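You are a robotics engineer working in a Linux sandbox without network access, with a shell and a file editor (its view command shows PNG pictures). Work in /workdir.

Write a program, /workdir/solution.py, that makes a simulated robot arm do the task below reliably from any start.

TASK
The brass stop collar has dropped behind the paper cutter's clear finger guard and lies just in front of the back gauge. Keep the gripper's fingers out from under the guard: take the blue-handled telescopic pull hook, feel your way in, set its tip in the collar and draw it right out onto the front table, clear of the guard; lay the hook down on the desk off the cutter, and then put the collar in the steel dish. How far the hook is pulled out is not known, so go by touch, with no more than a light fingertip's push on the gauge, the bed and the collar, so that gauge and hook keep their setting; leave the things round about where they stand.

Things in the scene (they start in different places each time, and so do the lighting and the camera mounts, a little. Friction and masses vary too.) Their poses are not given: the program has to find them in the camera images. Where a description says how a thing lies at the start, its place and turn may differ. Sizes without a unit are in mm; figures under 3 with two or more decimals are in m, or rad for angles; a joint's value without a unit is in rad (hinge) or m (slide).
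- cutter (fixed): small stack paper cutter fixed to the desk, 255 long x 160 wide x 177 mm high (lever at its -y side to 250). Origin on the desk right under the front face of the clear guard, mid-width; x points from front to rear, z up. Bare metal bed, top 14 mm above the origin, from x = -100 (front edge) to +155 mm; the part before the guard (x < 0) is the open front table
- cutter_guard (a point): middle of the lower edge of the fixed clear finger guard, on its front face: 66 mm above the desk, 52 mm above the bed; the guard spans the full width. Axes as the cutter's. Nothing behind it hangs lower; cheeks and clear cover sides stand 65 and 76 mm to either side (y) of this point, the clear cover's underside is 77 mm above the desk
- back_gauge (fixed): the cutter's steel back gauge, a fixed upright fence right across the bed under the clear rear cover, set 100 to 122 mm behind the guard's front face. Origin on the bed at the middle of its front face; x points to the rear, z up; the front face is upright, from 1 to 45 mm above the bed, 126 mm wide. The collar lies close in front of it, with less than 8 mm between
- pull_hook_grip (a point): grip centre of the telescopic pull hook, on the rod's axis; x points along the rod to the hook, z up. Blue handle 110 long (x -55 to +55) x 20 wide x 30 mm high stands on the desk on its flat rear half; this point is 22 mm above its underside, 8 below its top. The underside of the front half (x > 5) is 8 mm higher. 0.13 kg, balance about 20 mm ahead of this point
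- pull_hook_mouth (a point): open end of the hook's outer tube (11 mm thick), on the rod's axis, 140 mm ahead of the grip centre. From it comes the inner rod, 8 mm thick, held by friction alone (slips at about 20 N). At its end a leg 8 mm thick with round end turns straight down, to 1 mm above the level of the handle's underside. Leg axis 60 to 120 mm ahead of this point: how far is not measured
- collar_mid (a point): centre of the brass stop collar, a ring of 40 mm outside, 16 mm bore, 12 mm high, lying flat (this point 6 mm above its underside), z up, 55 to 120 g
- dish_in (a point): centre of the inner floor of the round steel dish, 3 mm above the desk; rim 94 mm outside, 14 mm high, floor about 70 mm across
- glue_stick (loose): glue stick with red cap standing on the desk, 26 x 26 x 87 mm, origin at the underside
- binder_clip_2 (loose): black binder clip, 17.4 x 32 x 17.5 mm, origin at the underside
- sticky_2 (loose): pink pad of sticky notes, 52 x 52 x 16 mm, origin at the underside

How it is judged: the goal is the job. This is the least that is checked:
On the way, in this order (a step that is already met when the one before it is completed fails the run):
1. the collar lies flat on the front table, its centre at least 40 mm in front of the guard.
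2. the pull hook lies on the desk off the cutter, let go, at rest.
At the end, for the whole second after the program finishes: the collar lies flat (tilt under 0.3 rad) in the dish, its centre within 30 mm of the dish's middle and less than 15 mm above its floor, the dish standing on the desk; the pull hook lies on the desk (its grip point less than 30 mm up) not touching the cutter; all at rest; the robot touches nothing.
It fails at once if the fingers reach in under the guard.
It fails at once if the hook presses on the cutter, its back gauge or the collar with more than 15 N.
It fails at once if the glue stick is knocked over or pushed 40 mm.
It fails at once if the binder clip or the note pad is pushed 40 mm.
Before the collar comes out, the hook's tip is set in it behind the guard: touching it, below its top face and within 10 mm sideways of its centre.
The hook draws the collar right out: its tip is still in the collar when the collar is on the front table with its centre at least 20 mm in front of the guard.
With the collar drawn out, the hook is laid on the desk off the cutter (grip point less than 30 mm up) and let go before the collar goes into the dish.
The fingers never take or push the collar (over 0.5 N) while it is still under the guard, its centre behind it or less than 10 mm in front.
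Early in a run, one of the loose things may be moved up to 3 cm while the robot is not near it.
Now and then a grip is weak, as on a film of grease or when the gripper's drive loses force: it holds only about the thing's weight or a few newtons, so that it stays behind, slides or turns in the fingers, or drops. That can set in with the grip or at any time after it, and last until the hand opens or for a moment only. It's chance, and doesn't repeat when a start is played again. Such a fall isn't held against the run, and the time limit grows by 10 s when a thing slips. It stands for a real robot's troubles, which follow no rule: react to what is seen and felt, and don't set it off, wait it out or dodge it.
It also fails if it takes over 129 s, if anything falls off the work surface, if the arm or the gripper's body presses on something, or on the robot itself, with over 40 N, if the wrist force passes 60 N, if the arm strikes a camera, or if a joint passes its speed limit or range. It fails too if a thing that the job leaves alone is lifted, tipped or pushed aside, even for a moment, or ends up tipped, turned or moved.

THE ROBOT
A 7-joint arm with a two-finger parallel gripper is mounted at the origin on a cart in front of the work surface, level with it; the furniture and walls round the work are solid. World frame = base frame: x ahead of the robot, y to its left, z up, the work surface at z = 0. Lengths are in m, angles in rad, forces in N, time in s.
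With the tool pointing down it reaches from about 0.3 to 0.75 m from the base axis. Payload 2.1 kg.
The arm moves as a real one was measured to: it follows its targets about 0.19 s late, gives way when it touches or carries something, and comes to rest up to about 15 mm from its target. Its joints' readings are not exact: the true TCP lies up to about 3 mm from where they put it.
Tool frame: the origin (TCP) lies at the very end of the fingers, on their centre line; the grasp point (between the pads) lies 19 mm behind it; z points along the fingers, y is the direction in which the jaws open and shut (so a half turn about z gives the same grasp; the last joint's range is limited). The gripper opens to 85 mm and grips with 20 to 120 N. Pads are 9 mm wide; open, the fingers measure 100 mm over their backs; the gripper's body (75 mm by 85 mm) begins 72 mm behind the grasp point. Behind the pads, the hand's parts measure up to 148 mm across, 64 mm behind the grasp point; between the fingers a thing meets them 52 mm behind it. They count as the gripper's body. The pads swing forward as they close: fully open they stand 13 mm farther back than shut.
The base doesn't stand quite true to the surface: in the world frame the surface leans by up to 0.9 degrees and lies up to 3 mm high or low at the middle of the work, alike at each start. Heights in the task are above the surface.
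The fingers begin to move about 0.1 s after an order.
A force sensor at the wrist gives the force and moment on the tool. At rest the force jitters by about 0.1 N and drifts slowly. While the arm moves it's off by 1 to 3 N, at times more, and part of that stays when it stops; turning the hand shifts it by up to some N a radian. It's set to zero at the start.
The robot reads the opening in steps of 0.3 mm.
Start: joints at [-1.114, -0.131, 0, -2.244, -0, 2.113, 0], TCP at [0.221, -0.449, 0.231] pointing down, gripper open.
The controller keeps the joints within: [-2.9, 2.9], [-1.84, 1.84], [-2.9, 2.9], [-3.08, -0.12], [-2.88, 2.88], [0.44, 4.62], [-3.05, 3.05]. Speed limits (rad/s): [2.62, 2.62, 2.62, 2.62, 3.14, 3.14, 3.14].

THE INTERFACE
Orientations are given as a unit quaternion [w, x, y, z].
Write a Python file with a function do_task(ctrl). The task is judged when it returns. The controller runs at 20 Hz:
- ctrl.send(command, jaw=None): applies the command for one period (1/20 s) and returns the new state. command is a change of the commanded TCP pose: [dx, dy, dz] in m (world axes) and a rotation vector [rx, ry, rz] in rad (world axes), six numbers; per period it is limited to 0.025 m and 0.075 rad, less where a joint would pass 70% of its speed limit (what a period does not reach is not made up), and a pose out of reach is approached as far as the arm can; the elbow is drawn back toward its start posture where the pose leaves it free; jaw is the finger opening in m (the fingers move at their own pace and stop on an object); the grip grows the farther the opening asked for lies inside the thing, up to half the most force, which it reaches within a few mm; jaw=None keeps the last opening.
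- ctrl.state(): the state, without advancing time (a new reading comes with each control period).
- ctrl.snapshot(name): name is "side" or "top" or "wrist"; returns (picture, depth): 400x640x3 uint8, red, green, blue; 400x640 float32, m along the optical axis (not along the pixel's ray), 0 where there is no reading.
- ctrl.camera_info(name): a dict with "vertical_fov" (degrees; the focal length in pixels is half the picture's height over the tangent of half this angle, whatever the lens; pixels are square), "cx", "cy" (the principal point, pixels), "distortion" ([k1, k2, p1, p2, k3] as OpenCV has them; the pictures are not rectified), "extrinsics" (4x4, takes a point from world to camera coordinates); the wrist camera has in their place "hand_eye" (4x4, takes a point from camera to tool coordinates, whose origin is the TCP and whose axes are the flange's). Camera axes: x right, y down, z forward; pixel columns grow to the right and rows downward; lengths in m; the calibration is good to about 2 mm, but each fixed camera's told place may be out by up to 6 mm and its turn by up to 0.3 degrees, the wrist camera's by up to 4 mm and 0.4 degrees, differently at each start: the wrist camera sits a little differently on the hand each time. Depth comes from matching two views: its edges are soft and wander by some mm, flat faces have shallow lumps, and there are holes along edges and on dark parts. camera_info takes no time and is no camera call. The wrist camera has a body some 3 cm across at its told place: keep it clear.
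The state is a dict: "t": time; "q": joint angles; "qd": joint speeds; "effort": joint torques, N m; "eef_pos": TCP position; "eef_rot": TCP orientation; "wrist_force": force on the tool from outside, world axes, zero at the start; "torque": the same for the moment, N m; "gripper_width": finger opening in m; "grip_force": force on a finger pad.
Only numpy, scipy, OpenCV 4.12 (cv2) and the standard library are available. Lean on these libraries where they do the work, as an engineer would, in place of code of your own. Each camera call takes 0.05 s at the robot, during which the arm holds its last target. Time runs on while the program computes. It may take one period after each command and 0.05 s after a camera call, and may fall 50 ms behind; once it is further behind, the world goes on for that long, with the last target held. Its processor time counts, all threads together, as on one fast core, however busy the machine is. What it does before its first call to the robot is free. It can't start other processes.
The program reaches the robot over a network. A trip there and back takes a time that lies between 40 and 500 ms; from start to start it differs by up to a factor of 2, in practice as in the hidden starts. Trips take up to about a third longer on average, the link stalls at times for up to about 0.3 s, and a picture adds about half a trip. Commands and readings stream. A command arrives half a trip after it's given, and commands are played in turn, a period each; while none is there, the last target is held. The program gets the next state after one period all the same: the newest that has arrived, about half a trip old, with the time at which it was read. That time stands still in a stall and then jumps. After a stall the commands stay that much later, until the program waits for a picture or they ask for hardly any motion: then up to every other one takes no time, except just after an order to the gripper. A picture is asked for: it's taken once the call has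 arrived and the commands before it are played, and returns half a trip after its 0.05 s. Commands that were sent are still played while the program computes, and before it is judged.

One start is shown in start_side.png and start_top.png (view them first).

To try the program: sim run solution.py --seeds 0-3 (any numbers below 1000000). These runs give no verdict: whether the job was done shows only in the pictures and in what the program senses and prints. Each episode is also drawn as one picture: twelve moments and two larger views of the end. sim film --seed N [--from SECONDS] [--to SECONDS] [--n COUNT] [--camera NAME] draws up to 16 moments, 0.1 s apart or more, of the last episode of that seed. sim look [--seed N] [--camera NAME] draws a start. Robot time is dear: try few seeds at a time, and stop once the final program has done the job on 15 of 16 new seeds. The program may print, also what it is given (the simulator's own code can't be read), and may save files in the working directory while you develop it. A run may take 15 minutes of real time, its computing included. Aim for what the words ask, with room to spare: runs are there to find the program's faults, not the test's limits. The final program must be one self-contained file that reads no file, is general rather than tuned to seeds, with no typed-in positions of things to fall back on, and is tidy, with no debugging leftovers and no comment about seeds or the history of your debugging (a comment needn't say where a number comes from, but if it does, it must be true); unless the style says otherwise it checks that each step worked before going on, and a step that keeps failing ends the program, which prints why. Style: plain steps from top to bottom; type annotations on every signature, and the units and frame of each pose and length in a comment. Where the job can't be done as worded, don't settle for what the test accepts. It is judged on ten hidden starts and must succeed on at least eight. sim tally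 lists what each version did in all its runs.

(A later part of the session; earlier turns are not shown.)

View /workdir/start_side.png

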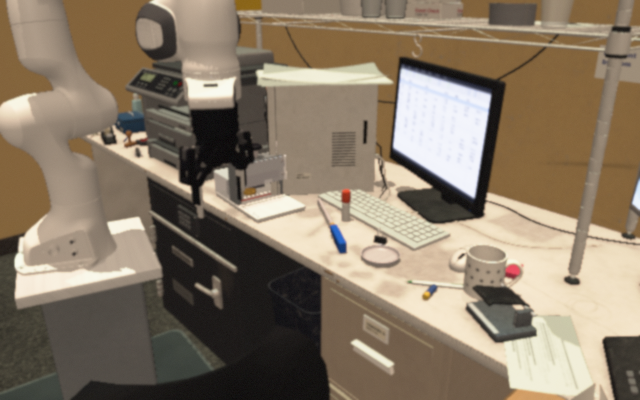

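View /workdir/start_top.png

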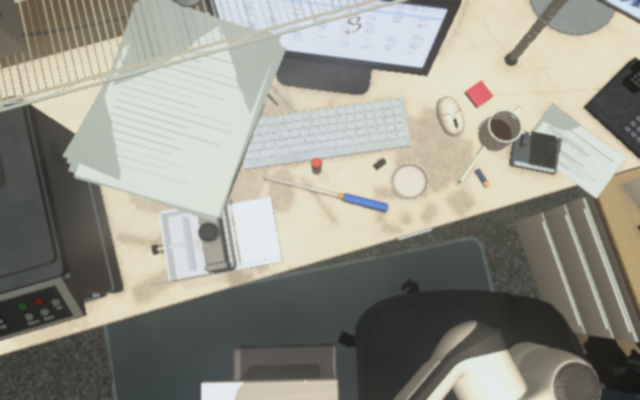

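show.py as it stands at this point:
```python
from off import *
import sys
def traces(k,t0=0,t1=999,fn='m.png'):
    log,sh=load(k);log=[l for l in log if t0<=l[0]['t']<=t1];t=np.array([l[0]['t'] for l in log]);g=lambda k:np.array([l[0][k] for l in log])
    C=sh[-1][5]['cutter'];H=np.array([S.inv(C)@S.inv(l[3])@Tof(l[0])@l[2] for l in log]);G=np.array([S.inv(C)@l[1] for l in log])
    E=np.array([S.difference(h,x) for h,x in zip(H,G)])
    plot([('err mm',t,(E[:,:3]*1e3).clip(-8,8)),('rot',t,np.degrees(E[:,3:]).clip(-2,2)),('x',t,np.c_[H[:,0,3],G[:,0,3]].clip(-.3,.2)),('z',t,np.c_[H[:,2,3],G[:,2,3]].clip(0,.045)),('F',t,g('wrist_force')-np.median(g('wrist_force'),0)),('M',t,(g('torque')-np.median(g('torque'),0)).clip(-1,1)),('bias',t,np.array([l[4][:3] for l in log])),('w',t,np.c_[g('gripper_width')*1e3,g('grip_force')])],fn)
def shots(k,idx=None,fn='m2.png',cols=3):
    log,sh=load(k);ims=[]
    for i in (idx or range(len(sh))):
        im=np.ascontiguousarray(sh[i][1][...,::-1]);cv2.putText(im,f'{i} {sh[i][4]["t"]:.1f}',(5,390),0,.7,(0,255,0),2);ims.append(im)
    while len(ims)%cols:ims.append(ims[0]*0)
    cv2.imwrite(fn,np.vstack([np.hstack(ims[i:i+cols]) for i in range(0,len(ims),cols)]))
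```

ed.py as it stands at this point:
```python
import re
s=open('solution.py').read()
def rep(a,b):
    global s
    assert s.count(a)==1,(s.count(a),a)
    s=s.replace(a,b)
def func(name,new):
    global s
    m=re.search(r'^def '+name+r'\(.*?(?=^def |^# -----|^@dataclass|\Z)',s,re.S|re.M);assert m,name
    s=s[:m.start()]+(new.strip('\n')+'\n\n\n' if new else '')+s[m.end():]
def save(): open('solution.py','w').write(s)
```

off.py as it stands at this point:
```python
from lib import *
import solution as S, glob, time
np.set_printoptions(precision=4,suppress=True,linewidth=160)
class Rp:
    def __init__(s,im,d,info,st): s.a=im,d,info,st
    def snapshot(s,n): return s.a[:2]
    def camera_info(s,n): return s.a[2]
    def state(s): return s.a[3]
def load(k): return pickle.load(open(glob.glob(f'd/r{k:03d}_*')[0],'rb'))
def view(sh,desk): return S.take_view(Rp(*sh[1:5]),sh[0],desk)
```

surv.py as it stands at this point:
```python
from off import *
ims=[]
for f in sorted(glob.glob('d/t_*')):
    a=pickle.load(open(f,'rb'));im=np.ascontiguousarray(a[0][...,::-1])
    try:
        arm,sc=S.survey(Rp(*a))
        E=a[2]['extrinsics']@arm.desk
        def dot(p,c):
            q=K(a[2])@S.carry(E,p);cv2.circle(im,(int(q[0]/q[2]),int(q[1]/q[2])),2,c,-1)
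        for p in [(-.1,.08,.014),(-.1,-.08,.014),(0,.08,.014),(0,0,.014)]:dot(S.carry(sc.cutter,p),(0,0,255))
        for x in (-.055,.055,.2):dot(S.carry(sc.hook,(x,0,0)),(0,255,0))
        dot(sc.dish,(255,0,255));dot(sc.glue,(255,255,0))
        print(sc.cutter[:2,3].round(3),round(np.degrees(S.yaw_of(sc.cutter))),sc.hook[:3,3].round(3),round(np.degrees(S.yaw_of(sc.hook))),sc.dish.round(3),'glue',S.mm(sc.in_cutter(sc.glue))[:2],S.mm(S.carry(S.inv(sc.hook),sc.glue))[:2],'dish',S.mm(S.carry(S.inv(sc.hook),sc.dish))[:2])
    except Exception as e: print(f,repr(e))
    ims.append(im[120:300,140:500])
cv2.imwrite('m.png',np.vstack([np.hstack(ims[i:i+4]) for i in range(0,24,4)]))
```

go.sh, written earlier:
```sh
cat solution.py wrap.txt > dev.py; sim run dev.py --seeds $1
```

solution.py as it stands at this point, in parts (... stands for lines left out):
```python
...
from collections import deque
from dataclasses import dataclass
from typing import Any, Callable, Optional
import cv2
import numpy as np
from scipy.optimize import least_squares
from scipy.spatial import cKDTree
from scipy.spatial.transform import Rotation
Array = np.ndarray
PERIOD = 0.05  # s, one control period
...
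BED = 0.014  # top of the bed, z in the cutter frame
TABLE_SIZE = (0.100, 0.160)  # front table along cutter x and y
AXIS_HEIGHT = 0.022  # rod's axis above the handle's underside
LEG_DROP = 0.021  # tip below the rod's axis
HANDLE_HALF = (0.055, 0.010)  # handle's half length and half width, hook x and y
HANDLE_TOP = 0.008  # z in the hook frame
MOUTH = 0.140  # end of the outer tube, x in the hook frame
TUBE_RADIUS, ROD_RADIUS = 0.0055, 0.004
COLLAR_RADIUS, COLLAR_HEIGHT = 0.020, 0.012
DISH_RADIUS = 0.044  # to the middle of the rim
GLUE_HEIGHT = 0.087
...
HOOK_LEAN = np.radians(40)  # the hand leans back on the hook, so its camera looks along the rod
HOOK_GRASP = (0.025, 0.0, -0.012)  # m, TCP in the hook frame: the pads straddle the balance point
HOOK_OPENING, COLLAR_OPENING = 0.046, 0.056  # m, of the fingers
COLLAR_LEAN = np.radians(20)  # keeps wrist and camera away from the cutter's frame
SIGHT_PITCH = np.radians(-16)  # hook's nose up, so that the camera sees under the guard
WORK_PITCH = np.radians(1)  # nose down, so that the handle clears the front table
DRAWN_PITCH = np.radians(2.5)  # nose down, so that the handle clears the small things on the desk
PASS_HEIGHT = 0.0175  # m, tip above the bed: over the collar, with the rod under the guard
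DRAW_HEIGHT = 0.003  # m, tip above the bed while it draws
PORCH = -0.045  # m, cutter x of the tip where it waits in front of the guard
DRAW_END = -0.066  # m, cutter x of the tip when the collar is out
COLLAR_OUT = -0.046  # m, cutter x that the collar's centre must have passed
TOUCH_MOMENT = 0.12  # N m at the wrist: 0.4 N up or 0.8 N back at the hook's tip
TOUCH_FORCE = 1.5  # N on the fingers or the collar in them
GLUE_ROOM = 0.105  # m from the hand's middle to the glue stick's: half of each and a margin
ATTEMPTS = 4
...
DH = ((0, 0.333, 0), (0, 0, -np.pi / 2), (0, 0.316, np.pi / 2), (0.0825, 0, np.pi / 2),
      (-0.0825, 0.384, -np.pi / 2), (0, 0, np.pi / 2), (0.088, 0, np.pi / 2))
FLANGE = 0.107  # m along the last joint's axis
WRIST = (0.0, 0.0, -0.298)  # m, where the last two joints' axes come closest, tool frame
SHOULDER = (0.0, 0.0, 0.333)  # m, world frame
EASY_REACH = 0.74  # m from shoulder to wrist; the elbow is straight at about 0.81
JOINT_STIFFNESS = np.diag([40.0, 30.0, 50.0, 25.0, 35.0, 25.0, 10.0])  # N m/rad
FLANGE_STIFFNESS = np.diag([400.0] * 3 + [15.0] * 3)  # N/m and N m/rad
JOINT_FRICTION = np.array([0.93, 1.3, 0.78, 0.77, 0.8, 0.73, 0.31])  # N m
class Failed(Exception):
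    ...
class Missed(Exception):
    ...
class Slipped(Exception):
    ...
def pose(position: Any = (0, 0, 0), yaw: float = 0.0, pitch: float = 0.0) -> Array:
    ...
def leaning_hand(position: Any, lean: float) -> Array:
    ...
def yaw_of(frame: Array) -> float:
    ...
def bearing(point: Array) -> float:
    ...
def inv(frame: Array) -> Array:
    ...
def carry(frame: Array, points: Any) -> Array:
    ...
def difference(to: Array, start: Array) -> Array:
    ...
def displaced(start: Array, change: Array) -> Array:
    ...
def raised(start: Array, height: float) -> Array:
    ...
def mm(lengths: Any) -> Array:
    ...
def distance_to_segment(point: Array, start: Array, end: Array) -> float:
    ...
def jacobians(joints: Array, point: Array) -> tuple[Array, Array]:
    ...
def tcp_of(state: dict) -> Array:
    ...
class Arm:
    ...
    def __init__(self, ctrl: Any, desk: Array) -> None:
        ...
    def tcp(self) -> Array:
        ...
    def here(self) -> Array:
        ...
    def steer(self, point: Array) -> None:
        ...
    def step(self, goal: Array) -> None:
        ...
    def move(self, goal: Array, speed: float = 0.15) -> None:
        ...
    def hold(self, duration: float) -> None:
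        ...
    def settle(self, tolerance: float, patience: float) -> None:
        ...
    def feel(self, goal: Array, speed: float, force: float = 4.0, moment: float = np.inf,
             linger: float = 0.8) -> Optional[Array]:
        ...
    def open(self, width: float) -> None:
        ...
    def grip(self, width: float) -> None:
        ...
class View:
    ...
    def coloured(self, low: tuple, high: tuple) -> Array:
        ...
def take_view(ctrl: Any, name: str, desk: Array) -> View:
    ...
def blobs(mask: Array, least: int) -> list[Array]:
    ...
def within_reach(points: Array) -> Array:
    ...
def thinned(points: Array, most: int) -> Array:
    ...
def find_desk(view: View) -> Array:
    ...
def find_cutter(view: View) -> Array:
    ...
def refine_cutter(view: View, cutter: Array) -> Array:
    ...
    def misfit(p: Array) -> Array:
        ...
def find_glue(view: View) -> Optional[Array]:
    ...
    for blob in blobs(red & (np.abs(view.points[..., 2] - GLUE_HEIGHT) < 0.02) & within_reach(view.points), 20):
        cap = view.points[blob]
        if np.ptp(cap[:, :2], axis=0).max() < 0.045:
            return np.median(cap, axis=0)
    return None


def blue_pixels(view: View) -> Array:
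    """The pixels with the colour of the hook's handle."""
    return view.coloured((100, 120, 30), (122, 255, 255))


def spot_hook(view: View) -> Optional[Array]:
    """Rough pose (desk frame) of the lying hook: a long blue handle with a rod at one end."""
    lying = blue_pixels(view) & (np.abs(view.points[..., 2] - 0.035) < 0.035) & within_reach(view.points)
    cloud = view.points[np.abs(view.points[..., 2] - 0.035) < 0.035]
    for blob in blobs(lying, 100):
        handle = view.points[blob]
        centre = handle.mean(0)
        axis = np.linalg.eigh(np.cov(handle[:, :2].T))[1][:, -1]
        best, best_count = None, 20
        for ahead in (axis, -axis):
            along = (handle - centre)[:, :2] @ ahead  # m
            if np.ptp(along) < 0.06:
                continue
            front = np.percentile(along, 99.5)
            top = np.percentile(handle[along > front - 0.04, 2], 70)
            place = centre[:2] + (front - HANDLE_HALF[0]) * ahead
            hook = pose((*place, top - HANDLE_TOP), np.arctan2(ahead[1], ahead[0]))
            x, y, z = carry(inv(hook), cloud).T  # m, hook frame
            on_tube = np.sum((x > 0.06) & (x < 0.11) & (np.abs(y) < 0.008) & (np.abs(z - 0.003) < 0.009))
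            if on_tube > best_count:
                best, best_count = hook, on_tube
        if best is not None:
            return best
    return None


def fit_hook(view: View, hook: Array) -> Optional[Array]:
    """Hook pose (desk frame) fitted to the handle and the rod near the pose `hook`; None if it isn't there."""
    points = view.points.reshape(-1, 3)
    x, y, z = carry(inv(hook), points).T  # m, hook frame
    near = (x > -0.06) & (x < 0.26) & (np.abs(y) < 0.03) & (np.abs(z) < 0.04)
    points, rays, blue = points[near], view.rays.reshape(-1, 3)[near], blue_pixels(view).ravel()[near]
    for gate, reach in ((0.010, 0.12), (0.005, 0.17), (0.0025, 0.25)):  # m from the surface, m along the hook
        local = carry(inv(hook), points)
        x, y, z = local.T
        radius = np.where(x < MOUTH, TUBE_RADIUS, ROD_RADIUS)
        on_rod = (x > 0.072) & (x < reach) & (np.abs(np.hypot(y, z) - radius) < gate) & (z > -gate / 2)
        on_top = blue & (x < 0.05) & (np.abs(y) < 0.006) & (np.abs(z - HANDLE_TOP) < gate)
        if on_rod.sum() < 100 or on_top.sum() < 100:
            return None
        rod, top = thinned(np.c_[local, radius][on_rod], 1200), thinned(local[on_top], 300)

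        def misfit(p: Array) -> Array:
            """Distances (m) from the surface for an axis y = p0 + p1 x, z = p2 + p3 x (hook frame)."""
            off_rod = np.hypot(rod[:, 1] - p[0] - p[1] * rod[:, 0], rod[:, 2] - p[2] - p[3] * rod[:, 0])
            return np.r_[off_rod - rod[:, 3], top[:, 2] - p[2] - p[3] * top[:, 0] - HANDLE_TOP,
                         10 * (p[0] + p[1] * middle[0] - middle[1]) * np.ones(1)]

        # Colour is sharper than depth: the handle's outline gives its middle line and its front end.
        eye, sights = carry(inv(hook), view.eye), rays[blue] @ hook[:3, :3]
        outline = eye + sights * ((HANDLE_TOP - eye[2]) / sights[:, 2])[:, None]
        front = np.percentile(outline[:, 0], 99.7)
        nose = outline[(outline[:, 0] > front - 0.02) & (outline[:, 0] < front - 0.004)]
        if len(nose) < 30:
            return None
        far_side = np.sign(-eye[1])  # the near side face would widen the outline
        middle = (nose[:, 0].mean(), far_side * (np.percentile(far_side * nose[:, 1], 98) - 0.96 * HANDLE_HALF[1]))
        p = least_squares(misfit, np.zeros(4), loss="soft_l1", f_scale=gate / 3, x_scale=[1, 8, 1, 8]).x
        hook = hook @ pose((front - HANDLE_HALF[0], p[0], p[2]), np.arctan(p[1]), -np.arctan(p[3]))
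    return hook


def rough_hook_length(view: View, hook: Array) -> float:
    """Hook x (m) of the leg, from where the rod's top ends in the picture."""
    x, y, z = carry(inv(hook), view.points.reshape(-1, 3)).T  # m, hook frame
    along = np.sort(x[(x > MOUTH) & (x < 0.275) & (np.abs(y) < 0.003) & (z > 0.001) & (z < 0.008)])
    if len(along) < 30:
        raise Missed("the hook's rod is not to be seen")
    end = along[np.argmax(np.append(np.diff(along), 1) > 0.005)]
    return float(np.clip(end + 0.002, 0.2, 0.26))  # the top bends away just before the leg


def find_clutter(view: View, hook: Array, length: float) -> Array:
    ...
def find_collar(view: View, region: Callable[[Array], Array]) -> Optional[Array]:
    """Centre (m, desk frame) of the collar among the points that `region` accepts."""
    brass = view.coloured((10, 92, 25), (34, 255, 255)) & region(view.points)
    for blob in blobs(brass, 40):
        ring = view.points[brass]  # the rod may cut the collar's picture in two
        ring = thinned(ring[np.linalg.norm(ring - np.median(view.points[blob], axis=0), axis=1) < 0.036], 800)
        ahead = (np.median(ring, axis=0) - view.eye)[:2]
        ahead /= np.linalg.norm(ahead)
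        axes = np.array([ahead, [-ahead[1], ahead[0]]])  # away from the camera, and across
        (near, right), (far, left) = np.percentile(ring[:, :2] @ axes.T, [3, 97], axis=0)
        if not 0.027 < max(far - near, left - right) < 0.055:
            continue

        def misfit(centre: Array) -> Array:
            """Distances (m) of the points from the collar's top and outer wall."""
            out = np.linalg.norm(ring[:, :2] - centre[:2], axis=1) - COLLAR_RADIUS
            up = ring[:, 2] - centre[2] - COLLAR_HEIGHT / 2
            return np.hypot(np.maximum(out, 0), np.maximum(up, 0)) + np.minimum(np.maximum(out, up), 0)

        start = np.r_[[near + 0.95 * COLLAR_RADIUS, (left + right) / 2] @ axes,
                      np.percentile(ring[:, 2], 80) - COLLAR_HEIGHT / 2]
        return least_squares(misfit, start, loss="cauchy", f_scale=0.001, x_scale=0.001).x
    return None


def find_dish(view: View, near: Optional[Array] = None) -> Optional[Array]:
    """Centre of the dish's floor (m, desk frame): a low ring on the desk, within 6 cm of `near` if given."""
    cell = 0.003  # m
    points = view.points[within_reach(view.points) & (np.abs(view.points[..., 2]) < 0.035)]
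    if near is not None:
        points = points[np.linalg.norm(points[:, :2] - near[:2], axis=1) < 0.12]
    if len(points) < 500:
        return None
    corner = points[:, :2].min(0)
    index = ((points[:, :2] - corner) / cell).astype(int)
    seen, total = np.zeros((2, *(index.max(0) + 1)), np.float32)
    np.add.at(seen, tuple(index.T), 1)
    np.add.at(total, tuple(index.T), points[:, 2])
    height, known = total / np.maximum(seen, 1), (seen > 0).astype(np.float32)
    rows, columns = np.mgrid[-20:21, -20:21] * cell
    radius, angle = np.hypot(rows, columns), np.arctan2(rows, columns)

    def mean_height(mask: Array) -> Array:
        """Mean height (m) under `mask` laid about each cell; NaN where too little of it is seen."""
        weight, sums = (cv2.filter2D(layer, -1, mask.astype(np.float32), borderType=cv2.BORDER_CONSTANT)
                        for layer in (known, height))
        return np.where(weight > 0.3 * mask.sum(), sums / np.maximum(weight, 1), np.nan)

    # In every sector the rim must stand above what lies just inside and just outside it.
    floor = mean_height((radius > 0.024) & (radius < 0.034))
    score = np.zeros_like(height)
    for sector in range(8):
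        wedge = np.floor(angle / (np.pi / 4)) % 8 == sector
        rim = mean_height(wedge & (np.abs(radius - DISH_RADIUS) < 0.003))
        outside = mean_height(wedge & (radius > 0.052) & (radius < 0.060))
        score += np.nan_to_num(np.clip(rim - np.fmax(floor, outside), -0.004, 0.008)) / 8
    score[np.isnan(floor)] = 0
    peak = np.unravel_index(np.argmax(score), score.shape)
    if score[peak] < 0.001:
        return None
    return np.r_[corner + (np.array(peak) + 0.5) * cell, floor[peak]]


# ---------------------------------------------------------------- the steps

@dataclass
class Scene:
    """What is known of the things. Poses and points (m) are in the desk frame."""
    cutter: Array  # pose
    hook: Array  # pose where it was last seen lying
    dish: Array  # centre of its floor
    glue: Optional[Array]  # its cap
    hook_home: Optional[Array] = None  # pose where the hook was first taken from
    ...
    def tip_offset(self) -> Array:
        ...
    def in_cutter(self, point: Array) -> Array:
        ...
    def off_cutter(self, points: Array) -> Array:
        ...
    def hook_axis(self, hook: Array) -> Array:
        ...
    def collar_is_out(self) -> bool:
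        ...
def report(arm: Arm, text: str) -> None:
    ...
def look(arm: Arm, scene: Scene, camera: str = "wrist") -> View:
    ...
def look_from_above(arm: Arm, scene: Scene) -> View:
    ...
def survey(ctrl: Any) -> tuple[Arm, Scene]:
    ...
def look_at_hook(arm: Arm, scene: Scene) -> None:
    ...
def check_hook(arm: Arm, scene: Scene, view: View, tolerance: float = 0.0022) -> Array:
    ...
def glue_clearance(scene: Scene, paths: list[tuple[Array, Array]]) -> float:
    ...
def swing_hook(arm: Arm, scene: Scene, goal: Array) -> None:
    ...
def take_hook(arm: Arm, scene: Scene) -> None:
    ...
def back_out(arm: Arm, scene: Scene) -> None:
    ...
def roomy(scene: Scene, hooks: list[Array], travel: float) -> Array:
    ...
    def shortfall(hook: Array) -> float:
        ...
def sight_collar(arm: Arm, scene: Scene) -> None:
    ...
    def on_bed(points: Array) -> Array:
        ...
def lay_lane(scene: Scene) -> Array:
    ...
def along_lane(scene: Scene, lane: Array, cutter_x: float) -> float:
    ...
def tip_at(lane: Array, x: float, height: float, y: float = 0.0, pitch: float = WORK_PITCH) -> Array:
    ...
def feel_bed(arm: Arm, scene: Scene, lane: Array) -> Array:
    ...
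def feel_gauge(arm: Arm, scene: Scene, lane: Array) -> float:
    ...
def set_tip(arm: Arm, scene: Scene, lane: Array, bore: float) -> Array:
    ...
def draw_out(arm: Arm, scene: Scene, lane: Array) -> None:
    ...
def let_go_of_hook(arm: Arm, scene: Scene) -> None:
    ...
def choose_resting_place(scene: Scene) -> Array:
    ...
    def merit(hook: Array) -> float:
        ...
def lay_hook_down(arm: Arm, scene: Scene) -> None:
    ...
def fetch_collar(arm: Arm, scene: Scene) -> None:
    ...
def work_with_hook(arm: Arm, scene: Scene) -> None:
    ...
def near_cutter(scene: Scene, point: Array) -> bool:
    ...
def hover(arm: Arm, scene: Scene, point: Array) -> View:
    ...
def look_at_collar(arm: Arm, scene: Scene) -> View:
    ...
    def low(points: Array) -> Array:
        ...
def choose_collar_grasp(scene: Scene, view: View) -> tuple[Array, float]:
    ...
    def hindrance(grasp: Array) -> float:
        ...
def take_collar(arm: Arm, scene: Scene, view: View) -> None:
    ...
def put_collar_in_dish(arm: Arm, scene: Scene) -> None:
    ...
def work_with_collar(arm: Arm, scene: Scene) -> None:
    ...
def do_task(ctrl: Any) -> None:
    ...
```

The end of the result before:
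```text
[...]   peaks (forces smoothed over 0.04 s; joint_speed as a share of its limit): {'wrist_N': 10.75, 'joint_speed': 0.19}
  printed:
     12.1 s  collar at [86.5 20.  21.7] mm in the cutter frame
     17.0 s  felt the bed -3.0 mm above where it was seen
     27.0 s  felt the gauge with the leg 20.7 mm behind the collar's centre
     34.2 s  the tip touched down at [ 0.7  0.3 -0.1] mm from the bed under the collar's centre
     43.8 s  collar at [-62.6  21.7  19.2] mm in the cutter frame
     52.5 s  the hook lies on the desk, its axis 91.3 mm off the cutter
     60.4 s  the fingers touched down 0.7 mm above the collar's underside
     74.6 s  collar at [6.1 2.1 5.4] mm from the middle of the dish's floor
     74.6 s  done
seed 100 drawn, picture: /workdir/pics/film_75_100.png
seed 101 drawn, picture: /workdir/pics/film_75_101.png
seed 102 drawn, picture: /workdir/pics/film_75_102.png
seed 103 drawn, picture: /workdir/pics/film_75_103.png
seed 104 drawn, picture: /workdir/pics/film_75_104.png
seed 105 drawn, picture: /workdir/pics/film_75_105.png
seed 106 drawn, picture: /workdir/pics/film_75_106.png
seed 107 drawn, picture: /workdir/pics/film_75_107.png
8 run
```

```bash
cd /workdir; sh go.sh 106; python3 - <<'E'
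from show import *
log,sh=load(17);shots(17,range(min(6,len(sh))))
for s in sh[:3]:
    v=view(s,log[0][3]);r=S.spot_hook(v);print(s[0],r if r is None else (r[:3,3],S.yaw_of(r)),[b.sum() for b in S.blobs(S.blue_pixels(v),50)])
    m=(np.abs(v.points[...,2]-.028)<.008)&(np.abs(v.hsv[...,0]-110.)<15)&(v.hsv[...,1]>60);print(np.percentile(v.hsv[m],[5,25,50,75,95],axis=0).T)
E
```

View /workdir/m2.png

```text
seed 106: ran (28.78 s, 0.62 s of it while the program computed)
  peaks (forces smoothed over 0.04 s; joint_speed as a share of its limit): {'wrist_N': 1.16, 'joint_speed': 0.21}
  printed:
    stopped: the hook is not to be seen
    d/r017_2873.pkl
seed 106 drawn, picture: /workdir/pics/film_76_106.png
1 run
top (array([ 0.5012, -0.2857,  0.0219]), 0.9571219774594875) [np.int64(306)]
[[108.   108.   108.   108.25 111.  ]
 [ 96.75 157.75 169.   171.   176.  ]
 [105.   127.   135.   137.   191.45]]
wrist None [np.int64(1963)]
[[109. 110. 111. 113. 115.]
 [ 78.  98. 136. 158. 173.]
 [105. 122. 124. 133. 180.]]
top (array([ 0.501 , -0.2857,  0.0242]), 0.9542961285518704) [np.int64(306)]
[[108.   108.   108.   109.   111.  ]
 [ 90.25 150.25 168.   169.   171.  ]
 [104.85 125.   134.   137.   138.  ]]
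```

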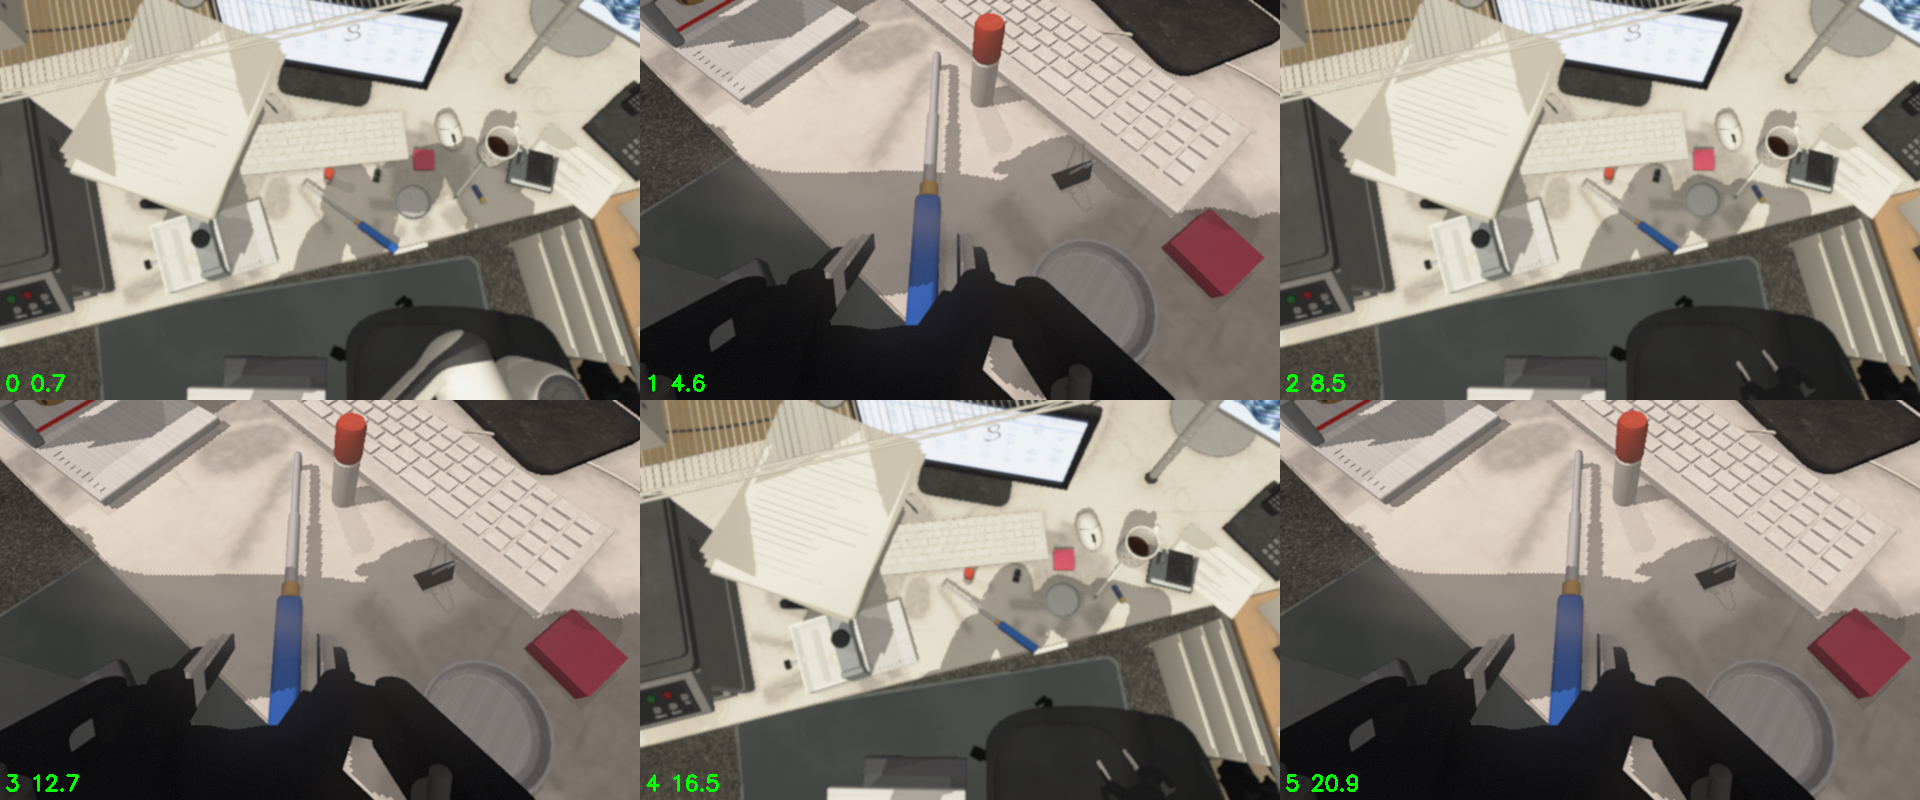

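```bash
cd /workdir; cp solution.py old.py; python3 - <<'E'
from ed import *
func('blue_pixels','''
def blue_pixels(view: View) -> Array:
    """The pixels with the colour of the hook's handle, also where a highlight pales it."""
    return view.coloured((100, 55, 30), (128, 255, 255))


def brass_pixels(view: View, saturation: int) -> Array:
    """The pixels with the colour of the collar and of the hook's ferrule, at `saturation` (of 255) or more."""
    return view.coloured((10, saturation, 25), (34, 255, 255))
''')
rep('''    lying = blue_pixels(view) & (np.abs(view.points[..., 2] - 0.035) < 0.035) & within_reach(view.points)
''','''    lying = blue_pixels(view) & (np.abs(view.points[..., 2] - 0.04) < 0.028) & within_reach(view.points)
''')
rep('''    for blob in blobs(lying, 100):
''','''    for blob in blobs(cv2.morphologyEx(lying.astype(np.uint8), cv2.MORPH_OPEN, np.ones((3, 3))), 100):
''')
rep('''    points, rays, blue = points[near], view.rays.reshape(-1, 3)[near], blue_pixels(view).ravel()[near]
''','''    points, rays = points[near], view.rays.reshape(-1, 3)[near]
    blue, brass = blue_pixels(view).ravel()[near], brass_pixels(view, 75).ravel()[near]
''')
rep('''        on_top = blue & (x < 0.05) & (np.abs(y) < 0.006) & (np.abs(z - HANDLE_TOP) < gate)
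        if on_rod.sum() < 100 or on_top.sum() < 100:
''','''        on_top = blue & (x < 0.05) & (np.abs(y) < 0.006) & (np.abs(z - HANDLE_TOP) < gate)
        on_ferrule = brass & (x > 0.025) & (x < 0.1) & (np.hypot(y, z) < 0.008 + gate) & (z > -gate)
        if on_rod.sum() < 100 or on_top.sum() < 100 or on_ferrule.sum() < 20:
''')
rep('''        # Colour is sharper than depth: the handle's outline gives its middle line and its front end.
        eye, sights = carry(inv(hook), view.eye), rays[blue] @ hook[:3, :3]
        outline = eye + sights * ((HANDLE_TOP - eye[2]) / sights[:, 2])[:, None]
        front = np.percentile(outline[:, 0], 99.7)
        nose = outline[(outline[:, 0] > front - 0.02) & (outline[:, 0] < front - 0.004)]
''','''        # Colour is sharper than depth: where the sight lines cross the plane of the handle's top,
        # the ferrule marks the handle's front end and the blue outline its middle line (m, hook frame).
        eye, sights = carry(inv(hook), view.eye), rays @ hook[:3, :3]
        outline = eye + sights * ((HANDLE_TOP - eye[2]) / sights[:, 2])[:, None]
        front = np.percentile(outline[on_ferrule, 0], 5) - 0.001
        nose = outline[blue & (np.abs(outline[:, 0] - front + 0.012) < 0.008) & (np.abs(y) < 0.012 + gate)]
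''')
rep('''    brass = view.coloured((10, 92, 25), (34, 255, 255)) & region(view.points)
    for blob in blobs(brass, 40):
        ring = view.points[brass]  # the rod may cut the collar's picture in two
        ring = thinned(ring[np.linalg.norm(ring - np.median(view.points[blob], axis=0), axis=1) < 0.036], 800)
''','''    accepted = region(view.points)
    pale = view.points[brass_pixels(view, 60) & accepted]
    for blob in blobs(brass_pixels(view, 92) & accepted, 40):
        # The rod may cut the collar's picture in two and a highlight may pale it: add what lies close by.
        core = view.points[blob]
        close = np.linalg.norm(pale - np.median(core, axis=0), axis=1) < 0.038
        ring = thinned(pale[close & (pale[:, 2] > np.percentile(core[:, 2], 80) - 0.009)], 800)
        if len(ring) < 40:
            continue
''')
save()
E
cat > regress.py <<'E'
from off import *
import old as O
D1=[];D2=[];D3=[];DL=[];bg=[]
for k in range(1,18):
    log,sh=load(k);desk=log[0][3]
    for i,s in enumerate(sh):
        if s[0]!='wrist':continue
        v=view(s,desk);sc=s[5];w=s[4]['gripper_width']
        if .014<w<.022:
            h=S.inv(desk)@Tof(s[4])@s[6]@S.inv(S.pose((sc['hook_length'],0,-.021)));a,b=O.fit_hook(v,h),S.fit_hook(v,h)
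            if a is None or b is None: print(k,i,'held',a is None,b is None);continue
            D1.append(np.r_[k,S.mm(S.carry(S.inv(a)@b,(.23,0,0))-(.23,0,0))])
        elif .044<w<.048:
            ra,rb=O.spot_hook(v),S.spot_hook(v);a=None if ra is None else O.fit_hook(v,ra);b=None if rb is None else S.fit_hook(v,rb)
            if a is None or b is None: print(k,i,'lying',a is None,b is None,None if b is None else (b[:3,3],S.rough_hook_length(v,b)));continue
            D2.append(np.r_[k,S.mm(S.carry(S.inv(a)@b,(.23,0,0))-(.23,0,0)),S.mm(S.rough_hook_length(v,b)-O.rough_hook_length(v,a))])
        C=sh[-1][5]['cutter']
        def reg(p):
            if w>.05: return (np.abs(p[...,2]-.015)<.03)&S.within_reach(p)
            x,y,z=np.moveaxis(S.carry(S.inv(C),p),-1,0);return (x>-.11)&(x<.14)&(np.abs(y)<.08)&(z>.01)&(z<.034)
        if w>.05 or (w<.022 and Tof(s[4])[2,2]>-.63):
            a,b=O.find_collar(v,reg),S.find_collar(v,reg)
            if a is None or b is None: print(k,i,'collar',a is None,b is None);continue
            D3.append(np.r_[k,S.mm(b-a)])
for D in (D1,D2,D3): D=np.array(D);print(len(D),D[:,1:].mean(0),D[:,1:].std(0),np.abs(D[:,1:]).max(0),D[np.abs(D[:,1:]).max(1).argmax()])
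D=np.array(D1);print([D[D[:,0]==k,1].std().round(2) for k in range(1,17)])
E
python3 regress.py; python3 surv.py | cut -c1-75
```

```text
[0.49  0.059] 106 [ 0.542 -0.262  0.02 ] 74 [ 0.58  -0.381  0.001] glue [-2
[0.49  0.071] 108 [ 0.504 -0.294  0.021] 65 [ 0.589 -0.398  0.003] glue [-3
[0.48  0.059] 101 [ 0.533 -0.204  0.022] 69 [ 0.546 -0.33   0.002] glue [-2
[0.493 0.068] 102 [ 0.517 -0.287  0.021] 56 [ 0.566 -0.376  0.002] glue [-3
[0.498 0.051] 98 [ 0.523 -0.252  0.021] 63 [ 0.582 -0.406  0.002] glue [-25
[0.488 0.057] 101 [ 0.504 -0.299  0.021] 62 [ 0.584 -0.403  0.002] glue [-2
[0.485 0.07 ] 102 [ 0.548 -0.253  0.022] 74 [ 0.591 -0.37   0.004] glue [-2
[0.488 0.047] 105 [ 0.515 -0.273  0.021] 60 [ 0.58  -0.425  0.004] glue [-2
[0.499 0.066] 98 [ 0.552 -0.279  0.022] 69 [ 0.603 -0.386  0.004] glue [-27
[0.492 0.036] 106 [ 0.507 -0.3    0.021] 55 [ 0.569 -0.39   0.003] glue [-2
[0.496 0.048] 104 [ 0.539 -0.301  0.021] 62 [ 0.59  -0.389  0.003] glue [-2
[0.481 0.049] 103 [ 0.511 -0.239  0.02 ] 60 [ 0.566 -0.417  0.002] glue [-2
[0.48  0.052] 105 [ 0.523 -0.252  0.021] 67 [ 0.592 -0.396  0.001] glue [-2
[0.487 0.059] 99 [ 0.506 -0.321  0.021] 58 [ 0.569 -0.419  0.003] glue [-28
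[0.502 0.049] 101 [ 0.519 -0.298  0.021] 59 [ 0.592 -0.393  0.002] glue [-2
[0.479 0.028] 102 [ 0.504 -0.279  0.021] 62 [ 0.588 -0.338  0.003] glue [-2
[0.485 0.045] 105 [ 0.53  -0.178  0.021] 68 [ 0.578 -0.4    0.002] glue [-2
[0.487 0.054] 109 [ 0.518 -0.298  0.022] 55 [ 0.59  -0.398  0.004] glue [-3
[0.492 0.056] 101 [ 0.508 -0.308  0.021] 62 [ 0.59  -0.355  0.002] glue [-2
[0.485 0.071] 100 [ 0.544 -0.209  0.022] 70 [ 0.573 -0.414  0.003] glue [-2
[0.495 0.05 ] 106 [ 0.546 -0.219  0.021] 70 [ 0.583 -0.377  0.003] glue [-2
[0.48  0.057] 104 [ 0.514 -0.307  0.022] 61 [ 0.581 -0.388  0.003] glue [-2
[0.485 0.046] 103 [ 0.525 -0.185  0.022] 65 [ 0.597 -0.33   0.003] glue [-1
[0.482 0.069] 104 [ 0.512 -0.314  0.022] 65 [ 0.568 -0.412  0.003] glue [-3
Traceback (most recent call last):
  File "/workdir/regress.py", line 16, in <module>
    D2.append(np.r_[k,S.mm(S.carry(S.inv(a)@b,(.23,0,0))-(.23,0,0)),S.mm(S.rough_hook_length(v,b)-O.rough_hook_length(v,a))])
                                                                         ~~~~~~~~~~~~~~~~~~~^^^^^
  File "/workdir/solution.py", line 511, in rough_hook_length
    raise Missed("the hook's rod is not to be seen")
solution.Missed: the hook's rod is not to be seen
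```

```bash
cd /workdir; sed -i 's/S.mm(S.rough_hook_length(v,b)-O.rough_hook_length(v,a))/S.mm(S.rough_hook_length(v,b)-O.rough_hook_length(v,a)) if i==1 else 0/' regress.py; python3 regress.py
```

```text
17 1 lying True False (array([ 0.5052, -0.2797,  0.0261]), 0.22550378671648286)
17 3 lying True False (array([ 0.5049, -0.2797,  0.0259]), 0.22368262935334973)
17 5 lying True False (array([ 0.5047, -0.2798,  0.0259]), 0.22472722703243547)
98 [ 0.5204  0.0041 -0.001 ] [0.2763 0.2094 0.0662] [1.  1.6 0.5] [2.  0.7 1.6 0.5]
35 [ 0.8914 -0.0429 -0.02   -0.3571] [0.296  0.1249 0.0466 0.4801] [1.6 0.4 0.1 1.6] [10.   1.6  0.   0.  -1.6]
71 [ 0.0775 -0.0225 -0.0014] [0.3109 0.2345 0.0356] [1.1 1.1 0.1] [3.  1.1 0.3 0.1]
[np.float64(0.19), np.float64(0.26), np.float64(0.05), np.float64(0.04), np.float64(0.22), np.float64(0.05), np.float64(0.04), np.float64(0.0), np.float64(0.3), np.float64(0.05), np.float64(0.32), np.float64(0.3), np.float64(0.04), np.float64(0.22), np.float64(0.06), np.float64(0.22)]
```

```bash
cd /workdir; awk 'length>120{print "long",FNR}' solution.py; sim run solution.py --seeds 106 && sim run solution.py --seeds 200-207
```

```text
seed 106: ran (81.2 s, 1.41 s of it while the program computed)
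  peaks (forces smoothed over 0.04 s; joint_speed as a share of its limit): {'wrist_N': 8.68, 'joint_speed': 0.21}
  printed:
     14.3 s  collar at [82.6 16.4 20.5] mm in the cutter frame
     18.9 s  felt the bed -3.1 mm above where it was seen
     29.0 s  felt the gauge with the leg 20.1 mm behind the collar's centre
     36.2 s  the tip touched down at [ 0.4  0.7 -0.4] mm from the bed under the collar's centre
     46.3 s  collar at [-63.8  29.2  20.3] mm in the cutter frame
     55.5 s  the hook lies on the desk, its axis 114.6 mm off the cutter
     64.2 s  the fingers touched down -1.6 mm above the collar's underside
     79.6 s  collar at [3.5 2.4 5.6] mm from the middle of the dish's floor
     79.6 s  done
seed 106 drawn, picture: /workdir/pics/film_77_106.png
1 run
seed 200: ran (82.52 s, 1.49 s of it while the program computed)
  peaks (forces smoothed over 0.04 s; joint_speed as a share of its limit): {'wrist_N': 10.26, 'joint_speed': 0.21}
  printed:
     20.3 s  collar at [87.6 -5.6 19.9] mm in the cutter frame
     25.0 s  felt the bed -3.1 mm above where it was seen
     35.1 s  felt the gauge with the leg 21.0 mm behind the collar's centre
     41.8 s  the tip touched down at [ 0.5  0.2 -0.3] mm from the bed under the collar's centre
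     51.1 s  collar at [-61.9   0.6  19.1] mm in the cutter frame
     59.8 s  the hook lies on the desk, its axis 109.3 mm off the cutter
     67.5 s  the fingers touched down 0.8 mm above the collar's underside
     81.0 s  collar at [2.3 1.8 5.8] mm from the middle of the dish's floor
     81.0 s  done
seed 201: ran (73.49 s, 1.38 s of it while the program computed)
  peaks (forces smoothed over 0.04 s; joint_speed as a share of its limit): {'wrist_N': 7.54, 'joint_speed': 0.2}
  printed:
     12.4 s  collar at [93.  43.8 21. ] mm in the cutter frame
     17.2 s  felt the bed -2.9 mm above where it was seen
     27.0 s  felt the gauge with the leg 18.2 mm behind the collar's centre
     33.7 s  the tip touched down at [-0.2  0.6 -1.5] mm from the bed under the collar's centre
     43.2 s  collar at [-62.7  47.1  21.1] mm in the cutter frame
     52.1 s  the hook lies on the desk, its axis 123.8 mm off the cutter
     59.4 s  the fingers touched down 2.6 mm above the collar's underside
     71.8 s  collar at [8.2 0.9 4.8] mm from the middle of the dish's floor
     71.8 s  done
seed 202: ran (73.58 s, 1.2 s of it while the program computed)
  peaks (forces smoothed over 0.04 s; joint_speed as a share of its limit): {'wrist_N': 10.39, 'joint_speed': 0.2}
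  printed:
     11.7 s  collar at [81.9 24.7 20.8] mm in the cutter frame
     16.5 s  felt the bed -2.6 mm above where it was seen
     26.0 s  felt the gauge with the leg 18.3 mm behind the collar's centre
     32.5 s  the tip touched down at [-0.2  0.4 -0.3] mm from the bed under the collar's centre
     41.7 s  collar at [-59.1  27.2  19.9] mm in the cutter frame
     50.2 s  the hook lies on the desk, its axis 98.4 mm off the cutter
     57.6 s  the fingers touched down 1.7 mm above the collar's underside
     72.0 s  collar at [4.4 1.5 5.6] mm from the middle of the dish's floor
     72.0 s  done
seed 203: ran (80.53 s, 1.27 s of it while the program computed)
  peaks (forces smoothed over 0.04 s; joint_speed as a share of its limit): {'wrist_N': 7.03, 'joint_speed': 0.2}
  printed:
     13.9 s  collar at [83.8 22.4 20.2] mm in the cutter frame
     18.9 s  felt the bed -4.3 mm above where it was seen
     29.0 s  felt the gauge with the leg 18.3 mm behind the collar's centre
     36.5 s  the tip touched down at [-0.4  0.  -0.8] mm from the bed under the collar's centre
     46.7 s  collar at [-61.9  25.7  19.9] mm in the cutter frame
     55.8 s  the hook lies on the desk, its axis 19.2 mm off the cutter
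     63.4 s  the fingers touched down 2.7 mm above the collar's underside
     78.8 s  collar at [9.4 0.4 4.7] mm from the middle of the dish's floor
     78.8 s  done
seed 204: ran (75.89 s, 1.29 s of it while the program computed)
  peaks (forces smoothed over 0.04 s; joint_speed as a share of its limit): {'wrist_N': 6.53, 'joint_speed': 0.2}
  printed:
     13.1 s  collar at [78.5 31.4 20.6] mm in the cutter frame
     17.9 s  felt the bed -3.1 mm above where it was seen
     27.2 s  felt the gauge with the leg 14.5 mm behind the collar's centre
     34.6 s  the tip touched down at [-2.1 -0.2 -0.1] mm from the bed under the collar's centre
     44.3 s  collar at [-59.6  31.5  20.2] mm in the cutter frame
     53.3 s  the hook lies on the desk, its axis 107.8 mm off the cutter
     61.2 s  the fingers touched down 1.5 mm above the collar's underside
     74.2 s  collar at [3.5 0.2 5.7] mm from the middle of the dish's floor
     74.2 s  done
seed 205: ran (81.03 s, 1.27 s of it while the program computed)
  peaks (forces smoothed over 0.04 s; joint_speed as a share of its limit): {'wrist_N': 9.37, 'joint_speed': 0.19}
  printed:
     13.0 s  collar at [85.  27.9 20.1] mm in the cutter frame
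     17.9 s  felt the bed -3.2 mm above where it was seen
     28.2 s  felt the gauge with the leg 22.5 mm behind the collar's centre
     35.6 s  the tip touched down at [ 0.8  0.3 -0.5] mm from the bed under the collar's centre
     45.6 s  collar at [-65.2  32.4  20.2] mm in the cutter frame
     54.8 s  the hook lies on the desk, its axis 25.9 mm off the cutter
     63.8 s  the fingers touched down -3.5 mm above the collar's underside
     79.4 s  collar at [8.7 4.5 4.5] mm from the middle of the dish's floor
     79.4 s  done
seed 206: ran (75.18 s, 1.3 s of it while the program computed)
  peaks (forces smoothed over 0.04 s; joint_speed as a share of its limit): {'wrist_N': 9.66, 'joint_speed': 0.23}
  printed:
     12.1 s  collar at [92.6  1.8 19.8] mm in the cutter frame
     16.8 s  felt the bed -3.5 mm above where it was seen
     26.8 s  felt the gauge with the leg 19.8 mm behind the collar's centre
     33.8 s  the tip touched down at [ 0.3  0.7 -0.5] mm from the bed under the collar's centre
     43.5 s  collar at [-62.7   6.5  19.2] mm in the cutter frame
     52.0 s  the hook lies on the desk, its axis 22.9 mm off the cutter
     59.6 s  the fingers touched down 0.2 mm above the collar's underside
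     73.6 s  collar at [4.9 0.3 5.7] mm from the middle of the dish's floor
     73.6 s  done
seed 207: ran (100.22 s, 1.48 s of it while the program computed)
  peaks (forces smoothed over 0.04 s; joint_speed as a share of its limit): {'wrist_N': 7.09, 'joint_speed': 0.2}
  printed:
     13.2 s  collar at [94.9 29.9 21.4] mm in the cutter frame
     18.9 s  the hook gave way on the front table; gripping afresh
     32.6 s  collar at [95.2 29.2 21.7] mm in the cutter frame
     37.5 s  felt the bed -4.9 mm above where it was seen
     47.8 s  felt the gauge with the leg 20.2 mm behind the collar's centre
     55.3 s  the tip touched down at [ 0.3  0.1 -0.4] mm from the bed under the collar's centre
     65.4 s  collar at [-64.   31.1  20.2] mm in the cutter frame
     74.6 s  the hook lies on the desk, its axis 98.8 mm off the cutter
     83.3 s  the fingers touched down -2.0 mm above the collar's underside
     98.6 s  collar at [3.9 2.7 5.7] mm from the middle of the dish's floor
     98.6 s  done
seed 200 drawn, picture: /workdir/pics/film_85_200.png
seed 201 drawn, picture: /workdir/pics/film_85_201.png
seed 202 drawn, picture: /workdir/pics/film_85_202.png
seed 203 drawn, picture: /workdir/pics/film_85_203.png
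seed 204 drawn, picture: /workdir/pics/film_85_204.png
seed 205 drawn, picture: /workdir/pics/film_85_205.png
seed 206 drawn, picture: /workdir/pics/film_85_206.png
seed 207 drawn, picture: /workdir/pics/film_85_207.png
8 run
```

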